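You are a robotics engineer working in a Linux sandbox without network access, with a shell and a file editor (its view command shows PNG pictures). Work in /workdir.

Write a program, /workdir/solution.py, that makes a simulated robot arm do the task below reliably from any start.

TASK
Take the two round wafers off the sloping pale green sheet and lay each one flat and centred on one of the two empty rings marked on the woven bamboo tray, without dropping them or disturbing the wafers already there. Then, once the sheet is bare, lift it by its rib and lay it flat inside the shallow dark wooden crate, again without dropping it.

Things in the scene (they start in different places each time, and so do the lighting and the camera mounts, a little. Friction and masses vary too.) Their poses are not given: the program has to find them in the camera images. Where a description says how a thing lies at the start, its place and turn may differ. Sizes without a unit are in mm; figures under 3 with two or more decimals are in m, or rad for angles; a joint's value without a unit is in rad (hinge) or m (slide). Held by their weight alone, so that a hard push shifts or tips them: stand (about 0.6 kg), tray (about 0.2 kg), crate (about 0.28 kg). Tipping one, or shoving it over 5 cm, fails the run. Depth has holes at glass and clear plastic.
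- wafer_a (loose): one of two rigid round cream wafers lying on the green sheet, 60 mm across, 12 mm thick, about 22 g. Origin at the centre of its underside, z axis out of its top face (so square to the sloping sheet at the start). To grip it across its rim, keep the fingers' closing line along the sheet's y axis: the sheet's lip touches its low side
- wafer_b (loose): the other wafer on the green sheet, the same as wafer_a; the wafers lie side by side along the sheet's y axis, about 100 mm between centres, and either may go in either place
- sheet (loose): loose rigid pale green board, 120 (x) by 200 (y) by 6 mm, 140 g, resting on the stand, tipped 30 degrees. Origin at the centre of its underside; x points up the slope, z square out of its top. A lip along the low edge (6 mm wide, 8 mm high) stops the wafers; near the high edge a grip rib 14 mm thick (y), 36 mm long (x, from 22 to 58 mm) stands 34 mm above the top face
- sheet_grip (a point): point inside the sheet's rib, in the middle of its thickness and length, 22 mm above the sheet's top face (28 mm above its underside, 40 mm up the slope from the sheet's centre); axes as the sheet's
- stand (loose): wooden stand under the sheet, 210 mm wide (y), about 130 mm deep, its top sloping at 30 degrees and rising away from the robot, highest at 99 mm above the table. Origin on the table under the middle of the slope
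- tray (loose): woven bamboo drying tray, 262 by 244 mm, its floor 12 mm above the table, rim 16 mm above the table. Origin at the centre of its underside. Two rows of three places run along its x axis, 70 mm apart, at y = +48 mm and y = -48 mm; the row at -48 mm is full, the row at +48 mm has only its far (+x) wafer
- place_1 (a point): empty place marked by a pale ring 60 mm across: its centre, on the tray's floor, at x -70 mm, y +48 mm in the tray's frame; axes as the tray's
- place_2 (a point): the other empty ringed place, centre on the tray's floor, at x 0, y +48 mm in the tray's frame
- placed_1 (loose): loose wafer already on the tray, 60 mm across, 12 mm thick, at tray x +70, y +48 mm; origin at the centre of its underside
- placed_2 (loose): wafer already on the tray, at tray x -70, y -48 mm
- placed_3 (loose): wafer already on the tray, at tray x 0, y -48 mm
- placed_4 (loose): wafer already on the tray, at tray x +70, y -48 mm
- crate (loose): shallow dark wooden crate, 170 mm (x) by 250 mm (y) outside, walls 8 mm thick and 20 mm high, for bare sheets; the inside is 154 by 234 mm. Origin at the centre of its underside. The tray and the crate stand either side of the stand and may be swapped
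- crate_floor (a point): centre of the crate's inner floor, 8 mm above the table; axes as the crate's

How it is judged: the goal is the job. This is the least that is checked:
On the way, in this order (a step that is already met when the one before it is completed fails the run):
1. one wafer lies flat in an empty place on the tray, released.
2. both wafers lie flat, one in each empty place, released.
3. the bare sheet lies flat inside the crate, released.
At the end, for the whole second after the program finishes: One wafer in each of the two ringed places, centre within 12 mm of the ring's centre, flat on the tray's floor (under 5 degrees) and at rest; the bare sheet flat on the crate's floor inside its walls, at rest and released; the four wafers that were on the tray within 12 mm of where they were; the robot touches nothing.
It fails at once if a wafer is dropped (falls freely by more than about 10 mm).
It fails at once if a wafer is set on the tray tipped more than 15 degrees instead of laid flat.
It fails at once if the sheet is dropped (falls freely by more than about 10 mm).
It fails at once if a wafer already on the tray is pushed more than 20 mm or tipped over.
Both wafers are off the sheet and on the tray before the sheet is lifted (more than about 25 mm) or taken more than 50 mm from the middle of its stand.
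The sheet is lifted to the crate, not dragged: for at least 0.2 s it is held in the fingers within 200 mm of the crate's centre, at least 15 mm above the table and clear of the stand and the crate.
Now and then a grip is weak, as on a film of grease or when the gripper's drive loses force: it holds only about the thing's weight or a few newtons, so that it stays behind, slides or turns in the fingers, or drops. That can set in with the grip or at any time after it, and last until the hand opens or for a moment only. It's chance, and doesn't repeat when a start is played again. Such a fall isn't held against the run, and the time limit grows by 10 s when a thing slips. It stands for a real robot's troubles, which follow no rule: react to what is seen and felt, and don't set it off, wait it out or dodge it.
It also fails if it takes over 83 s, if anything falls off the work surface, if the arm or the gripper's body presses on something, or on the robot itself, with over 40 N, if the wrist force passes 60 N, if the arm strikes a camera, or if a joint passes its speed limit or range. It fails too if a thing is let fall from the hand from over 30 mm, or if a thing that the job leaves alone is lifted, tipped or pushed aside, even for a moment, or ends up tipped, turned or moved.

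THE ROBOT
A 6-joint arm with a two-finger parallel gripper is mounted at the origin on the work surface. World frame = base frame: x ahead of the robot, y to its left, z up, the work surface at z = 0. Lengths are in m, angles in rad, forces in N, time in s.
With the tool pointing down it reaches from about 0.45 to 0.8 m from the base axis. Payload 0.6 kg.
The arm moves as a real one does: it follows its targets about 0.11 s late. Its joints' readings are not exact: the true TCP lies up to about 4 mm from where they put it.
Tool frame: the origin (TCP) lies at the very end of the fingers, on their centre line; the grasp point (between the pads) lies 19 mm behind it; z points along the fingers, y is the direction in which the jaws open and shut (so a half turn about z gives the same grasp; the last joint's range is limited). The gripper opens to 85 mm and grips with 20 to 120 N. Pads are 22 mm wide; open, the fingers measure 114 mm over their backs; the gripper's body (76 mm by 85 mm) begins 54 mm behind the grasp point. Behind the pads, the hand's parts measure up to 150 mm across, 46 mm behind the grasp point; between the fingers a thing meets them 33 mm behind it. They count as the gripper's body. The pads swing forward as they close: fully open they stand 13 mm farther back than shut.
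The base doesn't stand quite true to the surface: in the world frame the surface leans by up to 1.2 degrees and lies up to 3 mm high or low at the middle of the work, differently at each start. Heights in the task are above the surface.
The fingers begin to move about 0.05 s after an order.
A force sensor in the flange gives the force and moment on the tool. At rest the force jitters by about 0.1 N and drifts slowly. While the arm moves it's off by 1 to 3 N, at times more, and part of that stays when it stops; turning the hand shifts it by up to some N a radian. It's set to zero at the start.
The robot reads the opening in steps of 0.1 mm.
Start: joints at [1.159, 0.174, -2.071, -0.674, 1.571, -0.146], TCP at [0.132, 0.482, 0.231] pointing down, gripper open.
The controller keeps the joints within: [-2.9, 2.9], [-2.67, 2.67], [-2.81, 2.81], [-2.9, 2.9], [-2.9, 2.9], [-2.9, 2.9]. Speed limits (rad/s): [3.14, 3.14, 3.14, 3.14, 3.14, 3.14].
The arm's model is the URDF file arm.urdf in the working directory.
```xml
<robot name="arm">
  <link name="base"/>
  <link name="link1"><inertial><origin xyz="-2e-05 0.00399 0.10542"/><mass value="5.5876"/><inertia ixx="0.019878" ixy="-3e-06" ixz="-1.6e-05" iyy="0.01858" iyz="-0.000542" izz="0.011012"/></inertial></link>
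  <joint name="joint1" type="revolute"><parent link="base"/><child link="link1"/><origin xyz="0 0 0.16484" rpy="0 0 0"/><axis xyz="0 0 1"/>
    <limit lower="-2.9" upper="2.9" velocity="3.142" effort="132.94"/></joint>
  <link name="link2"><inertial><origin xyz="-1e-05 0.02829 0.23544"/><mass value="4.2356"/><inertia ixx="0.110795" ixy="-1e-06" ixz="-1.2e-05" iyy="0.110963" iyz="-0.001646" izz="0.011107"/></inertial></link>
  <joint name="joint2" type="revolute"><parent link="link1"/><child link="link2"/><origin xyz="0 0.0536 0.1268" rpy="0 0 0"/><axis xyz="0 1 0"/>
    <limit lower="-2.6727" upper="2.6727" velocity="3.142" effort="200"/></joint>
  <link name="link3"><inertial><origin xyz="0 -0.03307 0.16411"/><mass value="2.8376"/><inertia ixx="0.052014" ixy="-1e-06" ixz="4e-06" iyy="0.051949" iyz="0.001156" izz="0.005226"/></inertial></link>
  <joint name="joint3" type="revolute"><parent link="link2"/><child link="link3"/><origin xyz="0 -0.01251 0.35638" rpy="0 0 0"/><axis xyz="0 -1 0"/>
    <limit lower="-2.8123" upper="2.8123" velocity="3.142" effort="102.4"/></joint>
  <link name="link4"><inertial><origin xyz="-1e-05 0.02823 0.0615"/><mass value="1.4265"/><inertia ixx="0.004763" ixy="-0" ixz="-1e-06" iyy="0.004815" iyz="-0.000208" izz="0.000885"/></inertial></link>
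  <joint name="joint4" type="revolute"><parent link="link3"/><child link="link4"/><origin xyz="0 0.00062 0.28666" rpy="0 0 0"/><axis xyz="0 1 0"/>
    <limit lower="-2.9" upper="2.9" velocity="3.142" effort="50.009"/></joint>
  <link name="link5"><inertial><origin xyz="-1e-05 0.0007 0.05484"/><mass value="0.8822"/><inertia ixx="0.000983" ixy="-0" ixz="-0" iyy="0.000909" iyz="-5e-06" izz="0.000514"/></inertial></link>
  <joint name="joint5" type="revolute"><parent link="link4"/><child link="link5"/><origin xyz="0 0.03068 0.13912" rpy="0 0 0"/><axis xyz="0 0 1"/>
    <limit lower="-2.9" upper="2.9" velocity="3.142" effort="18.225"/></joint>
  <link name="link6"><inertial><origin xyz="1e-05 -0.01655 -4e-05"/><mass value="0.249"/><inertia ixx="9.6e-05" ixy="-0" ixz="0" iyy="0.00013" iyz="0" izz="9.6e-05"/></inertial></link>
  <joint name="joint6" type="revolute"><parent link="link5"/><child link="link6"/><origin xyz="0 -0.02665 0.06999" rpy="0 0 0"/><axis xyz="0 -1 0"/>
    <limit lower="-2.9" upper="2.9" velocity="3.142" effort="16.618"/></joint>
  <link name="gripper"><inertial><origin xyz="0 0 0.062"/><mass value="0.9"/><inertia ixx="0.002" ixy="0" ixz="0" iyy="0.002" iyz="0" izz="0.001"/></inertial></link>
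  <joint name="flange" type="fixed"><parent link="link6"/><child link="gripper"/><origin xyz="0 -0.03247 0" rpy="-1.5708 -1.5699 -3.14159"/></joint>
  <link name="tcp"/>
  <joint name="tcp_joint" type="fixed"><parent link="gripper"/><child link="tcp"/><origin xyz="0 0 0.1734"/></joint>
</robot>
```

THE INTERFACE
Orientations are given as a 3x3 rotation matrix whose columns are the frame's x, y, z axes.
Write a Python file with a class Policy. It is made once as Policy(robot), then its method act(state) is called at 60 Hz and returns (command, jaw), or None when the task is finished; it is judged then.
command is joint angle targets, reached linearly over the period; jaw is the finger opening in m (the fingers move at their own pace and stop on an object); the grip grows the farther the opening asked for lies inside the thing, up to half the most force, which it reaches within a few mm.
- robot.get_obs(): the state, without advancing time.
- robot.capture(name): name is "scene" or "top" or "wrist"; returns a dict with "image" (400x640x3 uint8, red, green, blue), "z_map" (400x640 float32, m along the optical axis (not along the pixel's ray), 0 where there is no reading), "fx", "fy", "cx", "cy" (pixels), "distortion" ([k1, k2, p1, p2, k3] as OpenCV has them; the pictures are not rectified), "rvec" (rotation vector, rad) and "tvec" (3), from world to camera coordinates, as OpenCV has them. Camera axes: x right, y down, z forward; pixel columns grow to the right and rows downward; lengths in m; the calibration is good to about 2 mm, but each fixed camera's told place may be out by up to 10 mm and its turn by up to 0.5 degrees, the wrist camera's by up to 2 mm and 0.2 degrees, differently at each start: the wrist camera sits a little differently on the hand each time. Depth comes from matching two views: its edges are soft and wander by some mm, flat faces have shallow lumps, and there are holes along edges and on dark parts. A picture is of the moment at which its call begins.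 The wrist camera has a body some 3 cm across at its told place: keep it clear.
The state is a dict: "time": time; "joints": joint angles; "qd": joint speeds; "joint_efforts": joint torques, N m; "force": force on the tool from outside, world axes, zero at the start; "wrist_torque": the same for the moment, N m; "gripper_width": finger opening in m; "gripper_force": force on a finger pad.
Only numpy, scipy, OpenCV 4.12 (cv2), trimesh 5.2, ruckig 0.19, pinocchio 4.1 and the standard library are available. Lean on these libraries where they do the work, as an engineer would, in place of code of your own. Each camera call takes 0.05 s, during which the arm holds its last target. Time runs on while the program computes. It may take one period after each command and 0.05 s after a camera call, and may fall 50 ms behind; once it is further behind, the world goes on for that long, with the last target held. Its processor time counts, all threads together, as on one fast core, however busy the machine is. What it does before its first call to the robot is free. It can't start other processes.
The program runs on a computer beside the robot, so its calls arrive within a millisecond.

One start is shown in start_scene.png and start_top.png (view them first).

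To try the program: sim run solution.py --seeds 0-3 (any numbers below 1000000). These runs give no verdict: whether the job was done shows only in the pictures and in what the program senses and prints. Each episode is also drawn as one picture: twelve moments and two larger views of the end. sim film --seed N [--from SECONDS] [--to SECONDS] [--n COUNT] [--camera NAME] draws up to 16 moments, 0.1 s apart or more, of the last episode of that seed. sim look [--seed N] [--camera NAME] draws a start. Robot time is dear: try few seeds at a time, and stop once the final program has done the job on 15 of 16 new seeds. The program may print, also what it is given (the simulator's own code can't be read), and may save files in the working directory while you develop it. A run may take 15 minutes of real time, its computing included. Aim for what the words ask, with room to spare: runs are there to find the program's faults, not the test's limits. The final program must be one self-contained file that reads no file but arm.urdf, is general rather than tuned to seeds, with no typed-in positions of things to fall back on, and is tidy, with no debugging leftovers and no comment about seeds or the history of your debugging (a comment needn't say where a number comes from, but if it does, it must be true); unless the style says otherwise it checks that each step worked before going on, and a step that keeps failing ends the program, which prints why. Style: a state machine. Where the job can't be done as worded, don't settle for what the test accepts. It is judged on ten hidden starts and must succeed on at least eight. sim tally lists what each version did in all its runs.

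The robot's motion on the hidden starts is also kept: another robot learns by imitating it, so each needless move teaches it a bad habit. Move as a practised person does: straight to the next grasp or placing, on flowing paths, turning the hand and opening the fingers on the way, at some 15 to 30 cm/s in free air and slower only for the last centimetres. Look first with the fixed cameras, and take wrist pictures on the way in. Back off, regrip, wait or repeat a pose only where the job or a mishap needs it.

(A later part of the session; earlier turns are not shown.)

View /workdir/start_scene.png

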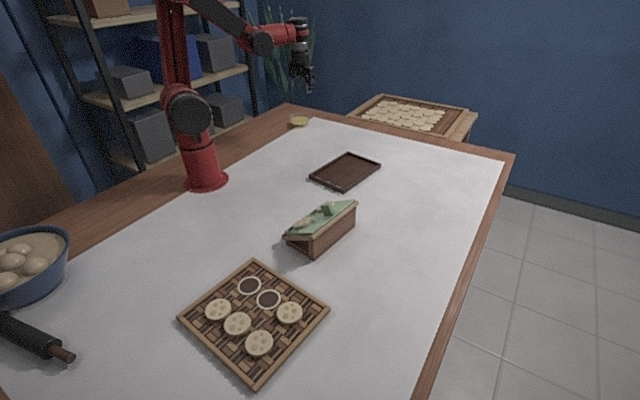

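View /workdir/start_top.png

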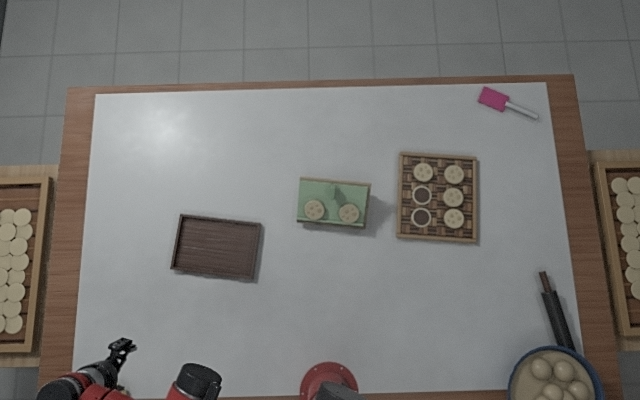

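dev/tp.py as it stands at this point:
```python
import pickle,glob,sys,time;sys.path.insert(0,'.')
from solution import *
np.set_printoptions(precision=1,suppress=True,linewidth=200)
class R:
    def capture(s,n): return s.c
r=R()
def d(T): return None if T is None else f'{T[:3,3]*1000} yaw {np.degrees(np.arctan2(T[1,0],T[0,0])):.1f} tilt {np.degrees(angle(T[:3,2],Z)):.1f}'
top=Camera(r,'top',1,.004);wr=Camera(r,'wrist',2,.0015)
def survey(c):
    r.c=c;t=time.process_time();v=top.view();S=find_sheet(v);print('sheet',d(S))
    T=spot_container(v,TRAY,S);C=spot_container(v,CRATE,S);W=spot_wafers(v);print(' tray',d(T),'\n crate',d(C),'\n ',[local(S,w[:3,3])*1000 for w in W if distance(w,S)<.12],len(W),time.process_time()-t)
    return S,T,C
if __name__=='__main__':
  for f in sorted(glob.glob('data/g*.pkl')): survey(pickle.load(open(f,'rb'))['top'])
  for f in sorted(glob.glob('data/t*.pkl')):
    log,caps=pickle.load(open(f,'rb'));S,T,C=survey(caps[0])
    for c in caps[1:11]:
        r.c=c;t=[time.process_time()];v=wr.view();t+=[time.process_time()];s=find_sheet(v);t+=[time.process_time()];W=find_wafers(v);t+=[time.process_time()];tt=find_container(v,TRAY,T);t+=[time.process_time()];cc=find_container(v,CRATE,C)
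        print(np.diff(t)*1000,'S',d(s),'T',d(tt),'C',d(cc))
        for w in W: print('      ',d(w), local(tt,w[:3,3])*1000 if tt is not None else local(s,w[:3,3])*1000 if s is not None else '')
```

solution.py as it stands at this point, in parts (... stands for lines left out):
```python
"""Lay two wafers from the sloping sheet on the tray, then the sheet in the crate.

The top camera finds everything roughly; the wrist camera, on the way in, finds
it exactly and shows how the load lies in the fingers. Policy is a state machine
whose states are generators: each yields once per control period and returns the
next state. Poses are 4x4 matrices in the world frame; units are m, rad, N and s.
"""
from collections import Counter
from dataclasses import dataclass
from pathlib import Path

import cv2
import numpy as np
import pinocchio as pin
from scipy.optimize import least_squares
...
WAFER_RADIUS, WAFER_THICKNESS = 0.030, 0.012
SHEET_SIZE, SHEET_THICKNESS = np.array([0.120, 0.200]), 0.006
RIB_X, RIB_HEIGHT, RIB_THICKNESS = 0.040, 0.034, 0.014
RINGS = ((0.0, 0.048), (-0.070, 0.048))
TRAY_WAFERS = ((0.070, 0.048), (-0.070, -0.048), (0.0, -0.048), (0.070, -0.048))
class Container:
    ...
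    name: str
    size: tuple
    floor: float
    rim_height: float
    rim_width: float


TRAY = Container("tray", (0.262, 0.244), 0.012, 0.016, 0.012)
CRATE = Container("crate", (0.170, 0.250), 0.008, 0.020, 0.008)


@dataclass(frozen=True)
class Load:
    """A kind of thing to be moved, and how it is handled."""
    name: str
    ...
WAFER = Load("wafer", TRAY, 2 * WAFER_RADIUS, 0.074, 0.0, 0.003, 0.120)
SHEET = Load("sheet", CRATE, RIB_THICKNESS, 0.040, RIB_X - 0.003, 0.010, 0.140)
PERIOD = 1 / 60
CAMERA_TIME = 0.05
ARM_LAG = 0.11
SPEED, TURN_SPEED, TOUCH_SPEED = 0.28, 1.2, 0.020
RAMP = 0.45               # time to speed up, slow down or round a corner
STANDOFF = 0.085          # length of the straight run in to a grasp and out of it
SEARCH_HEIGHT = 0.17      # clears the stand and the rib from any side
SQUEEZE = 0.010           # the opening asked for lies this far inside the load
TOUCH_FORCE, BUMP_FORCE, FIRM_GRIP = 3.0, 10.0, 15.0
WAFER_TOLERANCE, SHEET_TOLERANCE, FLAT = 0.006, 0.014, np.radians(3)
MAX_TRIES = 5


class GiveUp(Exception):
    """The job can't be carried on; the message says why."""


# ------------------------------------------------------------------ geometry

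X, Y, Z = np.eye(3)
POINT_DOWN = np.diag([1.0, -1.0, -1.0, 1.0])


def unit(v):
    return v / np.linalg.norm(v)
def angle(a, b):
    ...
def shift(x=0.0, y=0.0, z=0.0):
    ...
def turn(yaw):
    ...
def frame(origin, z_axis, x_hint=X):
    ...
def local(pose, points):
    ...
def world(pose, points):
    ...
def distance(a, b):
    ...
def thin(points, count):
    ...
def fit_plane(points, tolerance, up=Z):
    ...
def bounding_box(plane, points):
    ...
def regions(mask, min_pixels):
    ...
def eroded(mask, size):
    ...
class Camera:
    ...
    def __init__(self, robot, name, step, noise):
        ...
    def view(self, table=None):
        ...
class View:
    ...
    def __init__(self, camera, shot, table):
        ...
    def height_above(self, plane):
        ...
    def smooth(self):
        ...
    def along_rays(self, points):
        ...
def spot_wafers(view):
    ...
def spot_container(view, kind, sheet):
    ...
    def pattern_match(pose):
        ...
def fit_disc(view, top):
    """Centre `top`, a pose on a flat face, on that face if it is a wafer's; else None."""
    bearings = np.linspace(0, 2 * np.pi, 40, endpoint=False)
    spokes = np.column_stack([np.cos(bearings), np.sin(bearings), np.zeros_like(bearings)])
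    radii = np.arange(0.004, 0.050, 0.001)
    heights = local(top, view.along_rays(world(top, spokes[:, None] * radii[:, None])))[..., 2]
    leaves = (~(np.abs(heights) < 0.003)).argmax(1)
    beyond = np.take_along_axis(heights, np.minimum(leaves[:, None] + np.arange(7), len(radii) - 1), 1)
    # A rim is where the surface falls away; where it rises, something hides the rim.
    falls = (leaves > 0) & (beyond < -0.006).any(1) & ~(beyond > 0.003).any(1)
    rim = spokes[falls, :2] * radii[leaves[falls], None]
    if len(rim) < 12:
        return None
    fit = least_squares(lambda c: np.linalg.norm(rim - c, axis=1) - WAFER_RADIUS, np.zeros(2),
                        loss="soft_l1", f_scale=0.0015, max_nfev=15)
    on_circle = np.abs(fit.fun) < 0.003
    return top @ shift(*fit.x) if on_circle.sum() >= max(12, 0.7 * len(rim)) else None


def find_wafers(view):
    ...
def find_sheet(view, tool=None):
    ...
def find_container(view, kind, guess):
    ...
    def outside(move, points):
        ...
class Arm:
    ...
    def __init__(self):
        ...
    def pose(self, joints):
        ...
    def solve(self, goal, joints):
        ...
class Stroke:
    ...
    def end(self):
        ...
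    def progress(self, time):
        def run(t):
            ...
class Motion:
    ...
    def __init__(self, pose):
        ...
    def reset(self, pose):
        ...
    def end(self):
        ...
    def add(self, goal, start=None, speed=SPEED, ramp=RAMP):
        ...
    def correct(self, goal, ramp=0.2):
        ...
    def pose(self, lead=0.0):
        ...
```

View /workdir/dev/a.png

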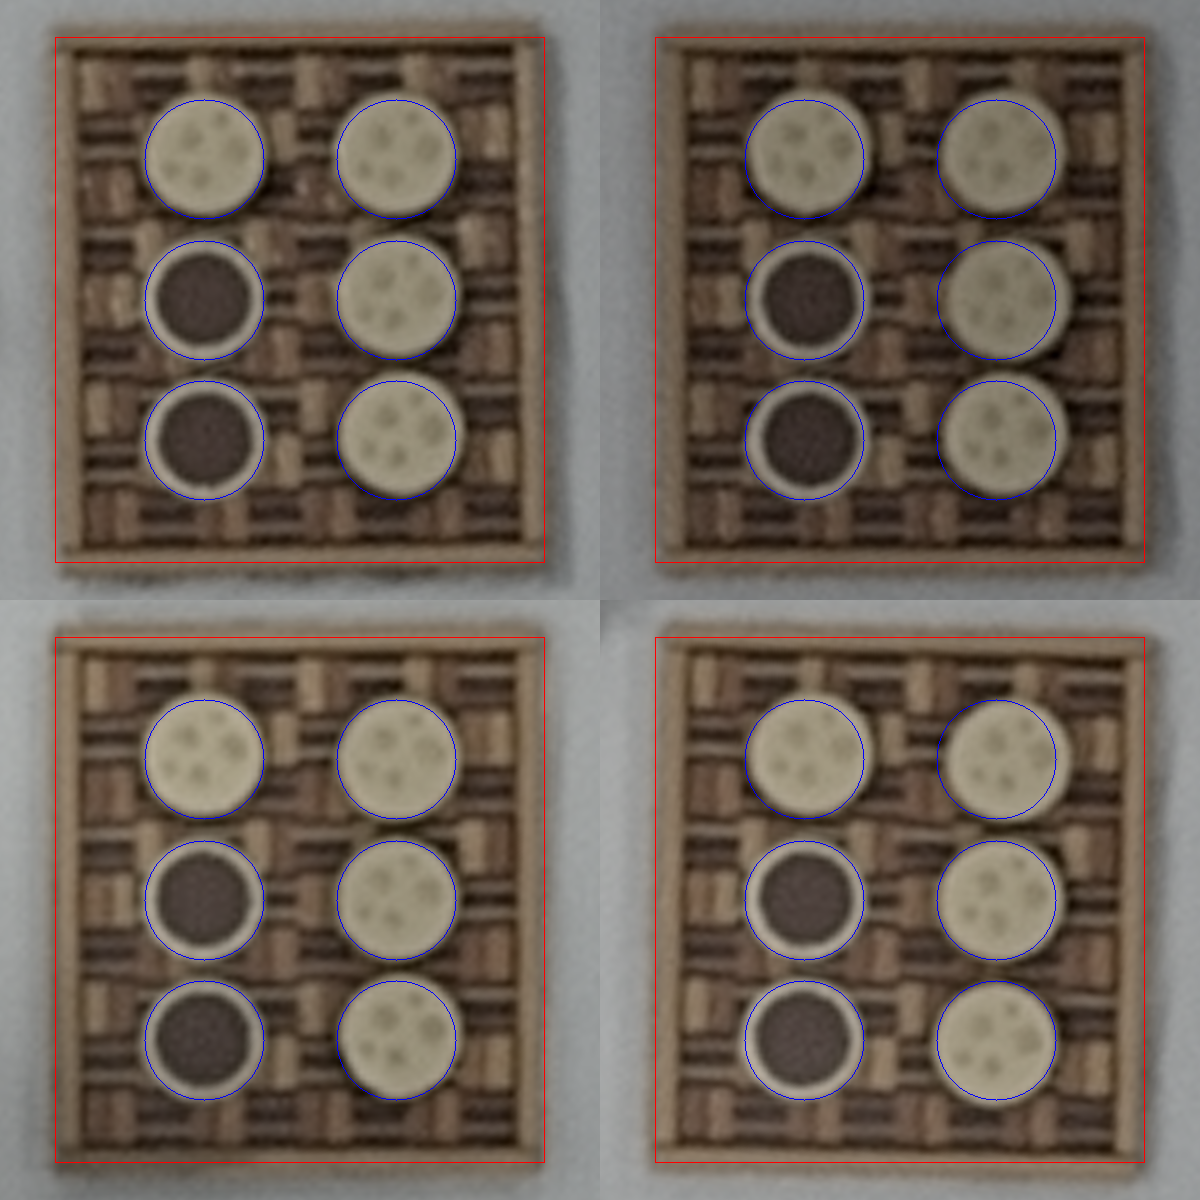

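```bash
cd /workdir; python3 - <<'E'
s=open('solution.py').read()
s=s.replace('''TRAY = Container("tray", (0.262, 0.244), 0.012, 0.016, 0.012)
''','''# The tray's size is that of its rim's outer edge as the cameras show it.
TRAY = Container("tray", (0.272, 0.244), 0.012, 0.016, 0.012)
''')
s=s.replace('''    falls = (leaves > 0) & (beyond < -0.006).any(1) & ~(beyond > 0.003).any(1)
''','''    falls = (leaves > 0) & (beyond < -0.006).any(1) & ~(beyond > 0.003).any(1)
    hidden = ~falls & (leaves > 0) & ~(beyond < 0.003).all(1)
''').replace('''    if len(rim) < 12:
        return None
    fit''','''    if len(rim) < 14:
        return None
    fit''').replace('''    on_circle = np.abs(fit.fun) < 0.003
    return top @ shift(*fit.x) if on_circle.sum() >= max(12, 0.7 * len(rim)) else None
''','''    on_circle = np.abs(fit.fun) < 0.003
    return top @ shift(*fit.x) if on_circle.sum() >= max(14, 0.7 * (~hidden).sum()) else None
''')
s=s.replace('''from collections import Counter
''','''from collections import Counter, deque
''')
s=s.replace('''# ------------------------------------------------------------------ geometry
''','''class LoadLost(Exception):
    """The fingers no longer hold the load."""


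# ------------------------------------------------------------------ geometry
''')
s+='''

# ------------------------------------------------------------------ grasping

def pad_setback(opening):
    """How far behind the TCP the fingertips are: they swing on links, 13 mm back when wide open."""
    return 0.0572 - np.sqrt(0.0575 ** 2 - (opening / 2 - 0.0055) ** 2)


def grasp_on(load, thing):
    """The TCP pose that grips the thing square from above, closing along its y axis."""
    return thing @ shift(load.grip_x, 0, load.tip_height - pad_setback(load.width)) @ POINT_DOWN


def points_in_the_way(load, thing, points):
    """How many of the points the hand would meet on its way to this grasp."""
    x, y, z = (local(thing, points) - (load.grip_x, 0, load.tip_height)).T
    fingers = (np.abs(x) < 0.014) & (np.abs(y) < load.opening / 2 + 0.016) & (z > 0)
    links = (np.abs(x) < 0.022) & (np.abs(y) < load.opening / 2 + 0.040) & (z > 0.036)
    body = (np.abs(x) < 0.042) & (np.abs(y) < 0.060) & (z > 0.062)
    camera = (x > 0) & (x < 0.115) & (np.abs(y) < 0.035) & (z > 0.110)
    return np.count_nonzero(fingers | links | body | camera)


def clear_wafer_grasp(wafer, view, tool):
    """The wafer's pose turned, and if need be raised, as little as gives the fingers room."""
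    points = view.points[view.smooth()]
    from_wafer = np.linalg.norm(local(wafer, points), axis=1)
    points = points[(from_wafer > WAFER_RADIUS + 0.004) & (from_wafer < 0.2) & (local(tool, points)[:, 2] > 0.005)]
    points = points[local(wafer, points)[:, 2] > WAFER.tip_height]
    for lift in (0.0, 0.002, 0.004):
        for degrees in sorted(range(-90, 91, 10), key=abs):
            pose = wafer @ turn(np.radians(degrees)) @ shift(z=lift)
            if points_in_the_way(WAFER, pose, points) < 5:
                return pose
    return None


# ------------------------------------------------------------- state machine

class Policy:
    """survey -> choose -> reach -> grip -> carry -> lay -> release -> choose ... -> finish.

    A load that leaves the fingers, or isn't where it was expected, leads to search.
    """

    def __init__(self, robot):
        self.arm = Arm()
        self.robot = robot
        self.top = Camera(robot, "top", step=1, noise=0.004)
        self.wrist = Camera(robot, "wrist", step=2, noise=0.0015)
        self.machine = self.run()
        self.tries = Counter()
        self.forces = deque(maxlen=20)
        self.sensed = self.tool = self.motion = self.home = self.command = self.jaw = None
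        self.lead = 0.0

        self.table = self.stand = self.sheet = None
        self.containers = {}
        self.wafers = []          # those still to be picked up
        self.rings = list(RINGS)  # those still empty
        self.registered = False   # whether the top camera's offset has been taken out

        self.load = self.thing = None  # what is being moved, and where it was last seen lying
        self.grasp = None
        self.held = None               # the load's pose in the tool frame while it is gripped

    def act(self, state):
        if self.motion is None:
            self.sensed, self.command, self.jaw = state, np.array(state["joints"]), state["gripper_width"]
            self.home = self.arm.pose(self.command)
            self.motion = Motion(self.home)
        self.sense(state)
        try:
            next(self.machine)
            joints = self.arm.solve(self.motion.pose(PERIOD + self.lead), self.command)
            if joints is None:
                raise GiveUp("the path leaves the arm's reach")
        except StopIteration:
            return None
        except GiveUp as reason:
            print(f"Stopped at {state['time']:.1f} s: {reason}.")
            return None
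        self.command = joints
        return joints, self.jaw

    def run(self):
        state = self.survey
        while state is not None:
            try:
                state = yield from state()
            except LoadLost:
                self.note(f"the {self.load.name} slipped from the fingers")
                state = self.search

    # States

    def survey(self):
        """Find everything roughly with the top camera."""
        self.attempt("find the sheet and its two wafers")
        view = self.top.view()
        yield
        sheet = find_sheet(view)
        if sheet is None:
            return self.survey
        self.wafers = [frame(wafer[:3, 3], sheet[:3, 2], sheet[:3, 0]) for wafer in spot_wafers(view)
                       if (np.abs(local(sheet, wafer[:3, 3])[:2]) < SHEET_SIZE / 2).all()]
        if len(self.wafers) != len(RINGS):
            return self.survey
        self.table, self.stand, self.sheet = view.table, sheet, sheet
        self.containers = {kind: spot_container(view, kind, sheet) for kind in (TRAY, CRATE)}
        return self.choose

    def choose(self):
        """Take on the nearer wafer, or the sheet once it is bare."""
        yield from ()
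        self.tries.clear()
        if self.wafers:
            self.wafers.sort(key=lambda wafer: distance(wafer, self.tool))
            self.load, self.thing = WAFER, self.wafers.pop(0)
        else:
            self.load, self.thing = SHEET, self.sheet
        return self.reach

    def reach(self):
        """Bring the open fingers round the thing, looking twice on the way in."""
        self.attempt(f"pick up the {self.load.name}")
        self.grasp = grasp_on(self.load, self.thing)
        self.rise_to(self.travel_height())
        travel = self.go(self.standoff(self.grasp))
        yield from self.until(travel.start + RAMP / 2)
        self.jaw = self.load.opening
        yield from self.until(travel.braking - 2 * CAMERA_TIME)
        planned = self.grasp
        if not self.aim((yield from self.look())):
            yield from self.settle()
            if not self.aim((yield from self.look())):
                return self.search
        self.motion.correct(self.standoff(self.grasp), ramp=0.3)
        if not self.close_to(planned, self.grasp, 0.03, 0.2):
            yield from self.until(self.motion.end - 0.3)

        planned = self.grasp
        descent = self.go(self.grasp, ramp=0.5)
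        yield from self.until(descent.start + 0.35)
        if self.aim((yield from self.look())) and not self.close_to(planned, self.grasp, 0.008, 0.2):
            yield from self.brake()
            return self.reach
        self.motion.correct(self.grasp)
        if (yield from self.until_pressed(BUMP_FORCE, self.motion.end)):
            self.note(f"the fingers bumped into something beside the {self.load.name}")
            return self.reach
        return self.grip

    def grip(self):
        """Close the fingers, and check by width and pad force that they hold the thing."""
        self.attempt(f"grip the {self.load.name}", 2 * MAX_TRIES)
        self.jaw = self.load.width - SQUEEZE
        deadline = self.motion.time + 0.7
        while self.motion.time < deadline:
            yield
            if self.sensed["gripper_force"] > FIRM_GRIP and self.width_fits():
                yield from self.until(self.motion.time + 0.05)
                self.held = np.linalg.inv(self.tool) @ self.thing
                self.held[1, 3] = 0.0
                return self.carry
        on_thing = self.width_fits()
        self.note(f"the grip on the {self.load.name} " + ("is weak" if on_thing else "missed"))
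        yield from self.open_fingers()
        return self.grip if on_thing else self.reach

    def carry(self):
        """Lift the load clear and bring it over its place, levelling it on the way."""
        self.go(self.standoff(self.grasp))
        travel = self.go(self.standoff(self.placing()))
        yield from self.until(travel.braking - 2 * CAMERA_TIME)
        while not self.line_up((yield from self.look())):
            self.attempt(f"see the {self.load.name} over the {self.load.container.name}")
            yield from self.settle()
        planned = self.motion.goal
        self.motion.correct(self.standoff(self.placing()), ramp=0.3)
        if not self.close_to(planned, self.motion.goal, 0.03, 0.1):
            yield from self.until(self.motion.end - 0.3)
        return self.lay

    def lay(self):
        """Lower the load until the floor is felt, and check that it lies flat there."""
        self.attempt(f"lay the {self.load.name} down")
        descent = self.go(self.placing(above=0.007), ramp=0.5)
        yield from self.until(descent.start + 0.4)
        if self.line_up((yield from self.look())):
            self.motion.correct(self.placing(above=0.007))
        self.motion.add(self.placing(above=-0.005), self.motion.end - 0.3, TOUCH_SPEED, ramp=0.2)
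        yield from self.until_pressed(TOUCH_FORCE, self.motion.end + ARM_LAG)
        self.find_held((yield from self.look()))
        if self.lies_in_place(self.tool @ self.held):
            return self.release
        self.note(f"the {self.load.name} doesn't lie right yet")
        yield from self.until(self.go(shift(z=0.03) @ self.tool).end)
        return self.lay

    def release(self):
        """Let go, and check on the way up that the thing has stayed in its place."""
        self.thing = self.tool @ self.held
        yield from self.open_fingers()
        rise = self.rise_to(self.load.travel_height if self.load is WAFER else STANDOFF)
        yield from self.until(rise.braking - 2 * CAMERA_TIME)
        if not self.locate((yield from self.look())):
            yield from self.settle()
            if not self.locate((yield from self.look())):
                return self.search
        return self.judge

    def judge(self):
        """Count the thing as done if it lies in its place; otherwise pick it up again."""
        yield from ()
        if not self.lies_in_place(self.thing):
            return self.reach
        if self.load is SHEET:
            return self.finish
        self.rings.pop(0)
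        return self.choose

    def search(self):
        """Find a thing that has got away: from here, from higher up, then with the top camera."""
        self.attempt(f"find the {self.load.name} again")
        if self.held is not None:
            self.thing, self.held = self.tool @ self.held, None
        self.jaw = self.load.opening
        yield from self.brake()
        for height in (self.load.travel_height, 1.5 * SEARCH_HEIGHT):
            self.rise_to(height)
            yield from self.settle()
            if self.locate((yield from self.look()), within=np.inf):
                return self.judge

        for withdraw in (False, True):
            if withdraw:
                self.go(self.home)
                yield from self.settle()
            view = self.top.view(self.table)
            found = [find_sheet(view)] if self.load is SHEET else self.strays(spot_wafers(view), 0.035)
            found = [pose for pose in found if pose is not None and distance(pose, self.stand) < 0.6]
            if found:
                self.adopt(min(found, key=lambda pose: distance(pose, self.thing)))
                return self.reach
        raise GiveUp(f"the {self.load.name} is nowhere to be seen in a pose that can be gripped")

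    def finish(self):
        """Come to rest clear of everything."""
        yield from self.settle()
        print("Done: both wafers are on their rings and the sheet is in the crate.")
        return None

    # What is known of the things

    def locate(self, view, within=0.045):
        """Update where the thing to be picked lies; False if the view doesn't show it."""
        if not self.registered:
            self.register(view)
        found = [find_sheet(view)] if self.load is SHEET else self.strays(find_wafers(view), 0.015)
        found = [pose for pose in found if pose is not None and distance(pose, self.thing) < within]
        if not found:
            return False
        self.adopt(min(found, key=lambda pose: distance(pose, self.thing)))
        return True

    def adopt(self, pose):
        """Take `pose` as the thing's. A wafer's x axis is free: up the slope, or as it will be laid."""
        if self.load is WAFER:
            along = self.sheet if self.on_stand(pose) else self.containers[TRAY]
            pose = frame(pose[:3, 3], pose[:3, 2], along[:3, 0])
        self.thing = pose

    def register(self, view):
        """Take out the top camera's offset, as shown by the wrist camera's view of the sheet."""
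        sheet = find_sheet(view)
        if sheet is not None:
            offset = shift(*(sheet[:3, 3] - self.sheet[:3, 3]))
            self.stand = self.sheet = sheet
            self.thing = offset @ self.thing
            self.wafers = [frame((offset @ wafer)[:3, 3], sheet[:3, 2], sheet[:3, 0]) for wafer in self.wafers]
            self.containers = {kind: offset @ pose for kind, pose in self.containers.items()}
            self.registered = True

    def strays(self, wafers, margin):
        """Those of the wafers that are neither settled on the tray nor waiting their turn."""
        settled = [*TRAY_WAFERS, *(ring for ring in RINGS if ring not in self.rings)]
        known = [self.containers[TRAY] @ shift(*xy, TRAY.floor) for xy in settled] + self.wafers

        def same(wafer, other):
            offset = local(other, wafer[:3, 3])
            return np.hypot(*offset[:2]) < margin and abs(offset[2]) < margin / 2

        return [wafer for wafer in wafers if not any(same(wafer, other) for other in known)]

    def aim(self, view):
        """Update the grasp from a wrist view; False if the thing isn't in it."""
        if not self.locate(view):
            return False
        pose = self.thing
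        if self.load is WAFER:
            pose = clear_wafer_grasp(pose, view, self.tool)
            if pose is None:
                raise GiveUp("there is no room for the fingers round the wafer")
            self.thing = frame(self.thing[:3, 3], pose[:3, 2], pose[:3, 0])
        self.grasp = grasp_on(self.load, pose)
        return True

    def find_held(self, view):
        """Update how the load lies in the fingers; False if the view doesn't show that."""
        found = [find_sheet(view, self.tool)] if self.load is SHEET else find_wafers(view)
        for pose in found:
            if pose is not None and distance(pose, self.tool @ self.held) < self.load.width / 4 + 2 * self.load.grip_x:
                x_axis = np.cross(pose[:3, 2], self.tool[:3, 1])
                self.held = np.linalg.inv(self.tool) @ frame(pose[:3, 3], pose[:3, 2], x_axis)
                return True
        return False

    def line_up(self, view):
        """Update the load and its container from a wrist view; False unless both are seen."""
        kind = self.load.container
        container = find_container(view, kind, self.containers[kind])
        if container is not None:
            self.containers[kind] = container
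        return self.find_held(view) and container is not None

    def place(self):
        """Where the load is to lie."""
        kind = self.load.container
        pose = self.containers[kind]
        if self.load is WAFER:
            return pose @ shift(*self.rings[0], kind.floor)
        return pose @ turn(np.pi * (pose[:3, 0] @ self.thing[:3, 0] < 0)) @ shift(z=kind.floor)

    def placing(self, above=0.0):
        """The TCP pose that holds the load level, this far above its place."""
        return self.place() @ shift(z=above) @ np.linalg.inv(self.held)

    def lies_in_place(self, pose):
        place = self.place()
        x, y, z = local(place, pose[:3, 3])
        if self.load is WAFER:
            centred = np.hypot(x, y) < WAFER_TOLERANCE
        else:
            corners = np.array([(i, j, 0) for i in (-1, 1) for j in (-1, 1)]) * (*SHEET_SIZE / 2, 0)
            centred = (np.abs(local(place, world(pose, corners)))[:, :2] < SHEET_SIZE / 2 + SHEET_TOLERANCE).all()
        return centred and z < 0.004 and angle(pose[:3, 2], place[:3, 2]) < FLAT

    def on_stand(self, pose):
        return (np.abs(local(self.stand, pose[:3, 3])) < (*SHEET_SIZE / 2, 0.025)).all()

    # Moving and sensing

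    def sense(self, state):
        """Take in a reading. The path's clock follows real time, but not over a long wait."""
        self.motion.time += min(state["time"] - self.sensed["time"], CAMERA_TIME + PERIOD)
        self.sensed = state
        self.tool = self.arm.pose(np.array(state["joints"]))
        self.forces.append(np.array(state["force"]))

    def look(self):
        """Take a wrist picture on the move, sending the target ahead to bridge the hold."""
        self.lead = CAMERA_TIME / 2
        yield
        self.lead = 0.0
        tool = self.tool
        view = self.wrist.view(self.table)
        self.sense(self.robot.get_obs())
        self.table, self.tool = view.table, tool
        return view

    def go(self, goal, **stroke):
        if self.arm.solve(goal, self.command) is None:
            raise GiveUp(f"the {self.load.name} or its place is out of reach")
        return self.motion.add(goal, **stroke)

    def travel_height(self):
        return self.load.travel_height if self.on_stand(self.thing) else SEARCH_HEIGHT

    def backed_off(self, pose, height, least=0.0):
        """`pose` drawn back along the fingers to `height` above the table, and by `least` at least."""
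        rise = height - local(self.table, pose[:3, 3])[2]
        return pose @ shift(z=-max(least, rise / max(-pose[2, 2], 0.5)))

    def standoff(self, pose):
        return self.backed_off(pose, self.travel_height(), STANDOFF)

    def rise_to(self, height):
        goal = self.backed_off(self.motion.goal, height)
        return self.go(goal) if distance(goal, self.motion.goal) > 0.01 else None

    @staticmethod
    def close_to(a, b, gap, twist):
        return distance(a, b) < gap and np.linalg.norm(pin.log3(a[:3, :3].T @ b[:3, :3])) < twist

    def width_fits(self):
        return abs(self.sensed["gripper_width"] - self.load.width) < 0.004

    def step(self):
        """Let one period pass, watching that the fingers don't close on air."""
        yield
        if self.held is not None and self.sensed["gripper_width"] < self.load.width - 0.6 * SQUEEZE:
            raise LoadLost

    def until(self, time):
        while self.motion.time < time:
            yield from self.step()

    def settle(self):
        yield from self.until(self.motion.end + ARM_LAG)

    def until_pressed(self, force, time):
        """Go on until `time`; stop and return True if the hand is pushed back by `force`."""
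        while self.motion.time < time:
            yield from self.step()
            push = np.median(self.forces, axis=0) - self.forces[-1]
            if push @ self.tool[:3, 2] > force:
                self.motion.reset(self.tool)
                return True
        return False

    def brake(self):
        """Slow to a stop along the path."""
        for rate in np.linspace(1, 0, 15):
            self.motion.time -= (1 - rate) * PERIOD
            yield
        self.motion.reset(self.motion.pose())

    def open_fingers(self):
        self.held, self.jaw = None, self.load.opening
        deadline = self.motion.time + 1.0
        while self.sensed["gripper_width"] < self.load.width + 0.004:
            if self.motion.time > deadline:
                raise GiveUp("the fingers don't open")
            yield
        yield from self.until(self.motion.time + 2 * PERIOD)

    def attempt(self, what, limit=MAX_TRIES):
        self.tries[what] += 1
        if self.tries[what] > limit:
            raise GiveUp(f"could not {what} in {limit} tries")

    def note(self, mishap):
        print(f"{self.sensed['time']:.1f} s: {mishap}.")
'''
open('solution.py','w').write(s)
E
cat > dev/hook.py <<'E'


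# ---- dev recorder
import pickle, time as _t
_P=Policy
class _R:
    def __init__(s,r): s.r=r;s.caps=[]
    def get_obs(s): return s.r.get_obs()
    def capture(s,n):
        st=s.r.get_obs();c=s.r.capture(n);s.caps.append(dict(c,st=st,name=n));return c
def _d(T): return f'{np.round(T[:3,3]*1000,1)} rot {np.round(np.degrees(pin.log3(T[:3,:3])),1)}'
class Policy(_P):
    def __init__(s,robot):
        s.rr=_R(robot);super().__init__(s.rr);s.log=[];s.name='';s.id=_t.time_ns()%10**13//10**6;s.t0=0;s.seq=[]
        for n in 'survey choose reach grip carry lay release judge search finish'.split()+globals().get('EXTRA',[]):
            if hasattr(s,n): s.wrap(n)
    def wrap(s,n):
        f=getattr(s,n)
        def g():
            s.name=n;s.t0=s.sensed['time'];s.seq.append(f'{n}@{s.t0:.1f}')
            if n=='release': print('   held',s.load.name,_d(POINT_DOWN@s.held),'at',_d(np.linalg.inv(s.place())@s.tool@s.held))
            if n=='judge': print('   lies',s.load.name,_d(np.linalg.inv(s.place())@s.thing))
            return (yield from f())
        setattr(s,n,g)
    def fault(s,out): return out
    def act(s,st):
        try: out=super().act(st)
        except Exception:
            import traceback;print(traceback.format_exc());out=None
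        if out is None:
            print(' '.join(s.seq));print('log',s.id)
            if s.command is not None: s.rr.capture('top');s.rr.capture('wrist')
            pickle.dump((s.log,s.rr.caps),open(f'/workdir/data/r{s.id}.pkl','wb'));return None
        out=s.fault(out)
        s.log.append((st,out[0],out[1],s.name));return out
E
cat > dev/run.sh <<'E'
#!/bin/bash
# usage: run.sh seeds [fault file]
cd /workdir; cat solution.py dev/hook.py $2 > trial.py; sim run trial.py --seeds $1
E
chmod +x dev/run.sh; python3 dev/tp.py | tail -22; dev/run.sh 0-0
```

```text
       [587.  -20.7  61.4] yaw 1.4 tilt 28.9 [-24.  -55.1   5.9]
[5.1 2.9 7.2 0.4] S [613.8  32.5  67. ] yaw -3.5 tilt 28.9 T None C [470.  316.9   2.7] yaw 180.0 tilt 1.1
       [586.8 -20.7  61.2] yaw 1.6 tilt 29.3 [-23.5 -54.9   5.8]
       [593.5  80.6  60.6] yaw 1.4 tilt 29.1 [-23.4  46.7   5.9]
[5.3 3.3 7.3 2.5] S [613.9  31.7  67. ] yaw -3.4 tilt 28.9 T None C [472.9 318.9   2.7] yaw 178.3 tilt 1.1
       [587.4 -20.8  61.4] yaw 1.3 tilt 29.0 [-23.1 -54.    5.9]
       [593.8  80.1  60.6] yaw 1.4 tilt 29.0 [-23.2  47.1   5.9]
[5.2 2.7 5.  0.3] S [613.7  32.8  67.4] yaw -3.7 tilt 28.9 T None C None
       [594.4  80.9  61.5] yaw 1.2 tilt 29.0 [-22.5  46.7   6. ]
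[ 5.1  1.9 18.7  5.7] S None T [ 493.5 -357.3    5. ] yaw -8.7 tilt 1.0 C None
       [ 571.5 -321.2   15.1] yaw -0.0 tilt 1.2 [71.4 47.5 11.4]
       [585.8 -23.8  61.8] yaw 1.0 tilt 29.2 [ 39.7 343.4  59.1]
       [ 557.8 -411.8   15.6] yaw -0.0 tilt 0.9 [ 71.7 -44.2  11.4]
       [ 487.3 -403.9   16.6] yaw -0.0 tilt 1.1 [  0.8 -47.   11.4]
[ 5.4  0.4 15.5  5. ] S None T [ 493.1 -357.8    5. ] yaw -8.6 tilt 0.9 C None
       [ 571.1 -321.7   15. ] yaw 0.0 tilt 1.1 [71.6 47.4 11.4]
       [ 557.3 -412.3   15.5] yaw -0.0 tilt 1.3 [ 71.5 -44.3  11.5]
       [ 487.3 -404.8   16.5] yaw -0.0 tilt 1.1 [  1.2 -47.3  11.3]
[ 5.4  0.4 19.5  6.9] S None T [ 493.8 -357.8    4.8] yaw -8.7 tilt 1.0 C None
       [ 571.6 -321.8   14.9] yaw -0.0 tilt 1.0 [71.3 47.2 11.4]
       [ 557.8 -412.4   15.3] yaw -0.0 tilt 0.8 [ 71.3 -44.4  11.5]
[6.5 1.3 1.6 0.4] S None T None C [471.9 318.5   3.4] yaw -180.0 tilt 1.0
seed 0: ran (22.83 s, 0.08 s of it while the program computed)
  peaks (forces smoothed over 0.04 s; joint_speed as a share of its limit): {'wrist_N': 5.35, 'joint_speed': 0.63}
  printed:
       held wafer [ 0.9 -0.6  1.3] rot [ 0.1  0.4 -0. ] at [ 0.6 -0.1  0. ] rot [-0.1  0.2  0. ]
       lies wafer [ 0.4 -0.7 -0.1] rot [ 0.  -0.1 -0. ]
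       held wafer [ 0.3 -0.9  1.2] rot [ 0.3  0.4 -0. ] at [ 0.4 -0.3 -0. ] rot [-0.   0.2  0. ]
       lies wafer [ 0.4 -0.4 -0.1] rot [ 0.  -0.1 -0. ]
       held sheet [-35.5  -0.  -10.2] rot [-0.   0.3  0. ] at [0.2 0.4 0.1] rot [-0.   0.2  0. ]
       lies sheet [-5.8 -0.  -0.2] rot [ 0.   0.1 -0. ]
    Done: both wafers are on their rings and the sheet is in the crate.
    survey@0.0 choose@0.1 reach@0.1 grip@3.5 carry@3.7 lay@5.4 release@7.0 judge@7.6 choose@7.6 reach@7.6 grip@9.8 carry@10.0 lay@11.4 release@13.0 judge@13.6 choose@13.6 reach@13.6 grip@16.5 carry@16.8 lay@18.3 release@20.0 judge@21.2 finish@21.2
    log 9594136
seed 0 drawn, picture: /workdir/pics/film_9_0.png
1 run
```

View /workdir/pics/film_9_0.png

```bash
cd /workdir; cat > dev/plot.py <<'E'
import pickle,sys;sys.path.insert(0,'.')
from solution import *
log,caps=pickle.load(open(f'data/r{sys.argv[1]}.pkl','rb'));A=Arm()
t=np.array([l[0]['time'] for l in log]);P=np.array([A.pose(l[0]['joints'])[:3,3] for l in log])
v=np.r_[0,np.linalg.norm(np.diff(P,axis=0),axis=1)/np.diff(t)]
F=np.array([l[0]['force'] for l in log]);M=np.array([l[0]['wrist_torque'] for l in log])
rows=[('speed 0-.4',[v],0,.4),('z 0-.25',[P[:,2]],0,.25),('F -8..8',F.T,-8,8),('M',M.T,-.6,.6),('width, grip/1000',[[l[0]['gripper_width'] for l in log],[l[0]['gripper_force']/1000 for l in log]],0,.09)]
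W=1800;im=np.full((150*len(rows),W,3),255,np.uint8);x=t/t[-1]*(W-1)
for i,(n,ys,lo,hi) in enumerate(rows):
    cv2.line(im,(0,150*i),(W,150*i),(0,0,0));cv2.putText(im,n,(5,150*i+30),0,.5,(0,0,0))
    for y,c in zip(ys,[(0,0,220),(0,160,0),(220,0,0)]): cv2.polylines(im,[np.c_[x,150*(i+1)-(np.array(y)-lo)/(hi-lo)*150].astype(np.int32)],False,c)
for k in range(1,len(log)):
    if log[k][3]!=log[k-1][3]: cv2.line(im,(int(x[k]),0),(int(x[k]),750),(190,190,190));cv2.putText(im,'%s %.1f'%(log[k][3],t[k]),(int(x[k]),12+(k%3)*12),0,.4,(0,0,0))
ims=[cv2.putText(cv2.resize(c['image'][...,::-1],(360,225)),'%.2f'%c['st']['time'],(3,15),0,.5,(0,0,255)) for c in caps[1:]]
ims+=[ims[0]*0]*(-len(ims)%5)
cv2.imwrite('dev/a.png',np.vstack([im]+[np.hstack(ims[i:i+5]) for i in range(0,len(ims),5)]))
E
python3 dev/plot.py 9594136
```

View /workdir/dev/a.png

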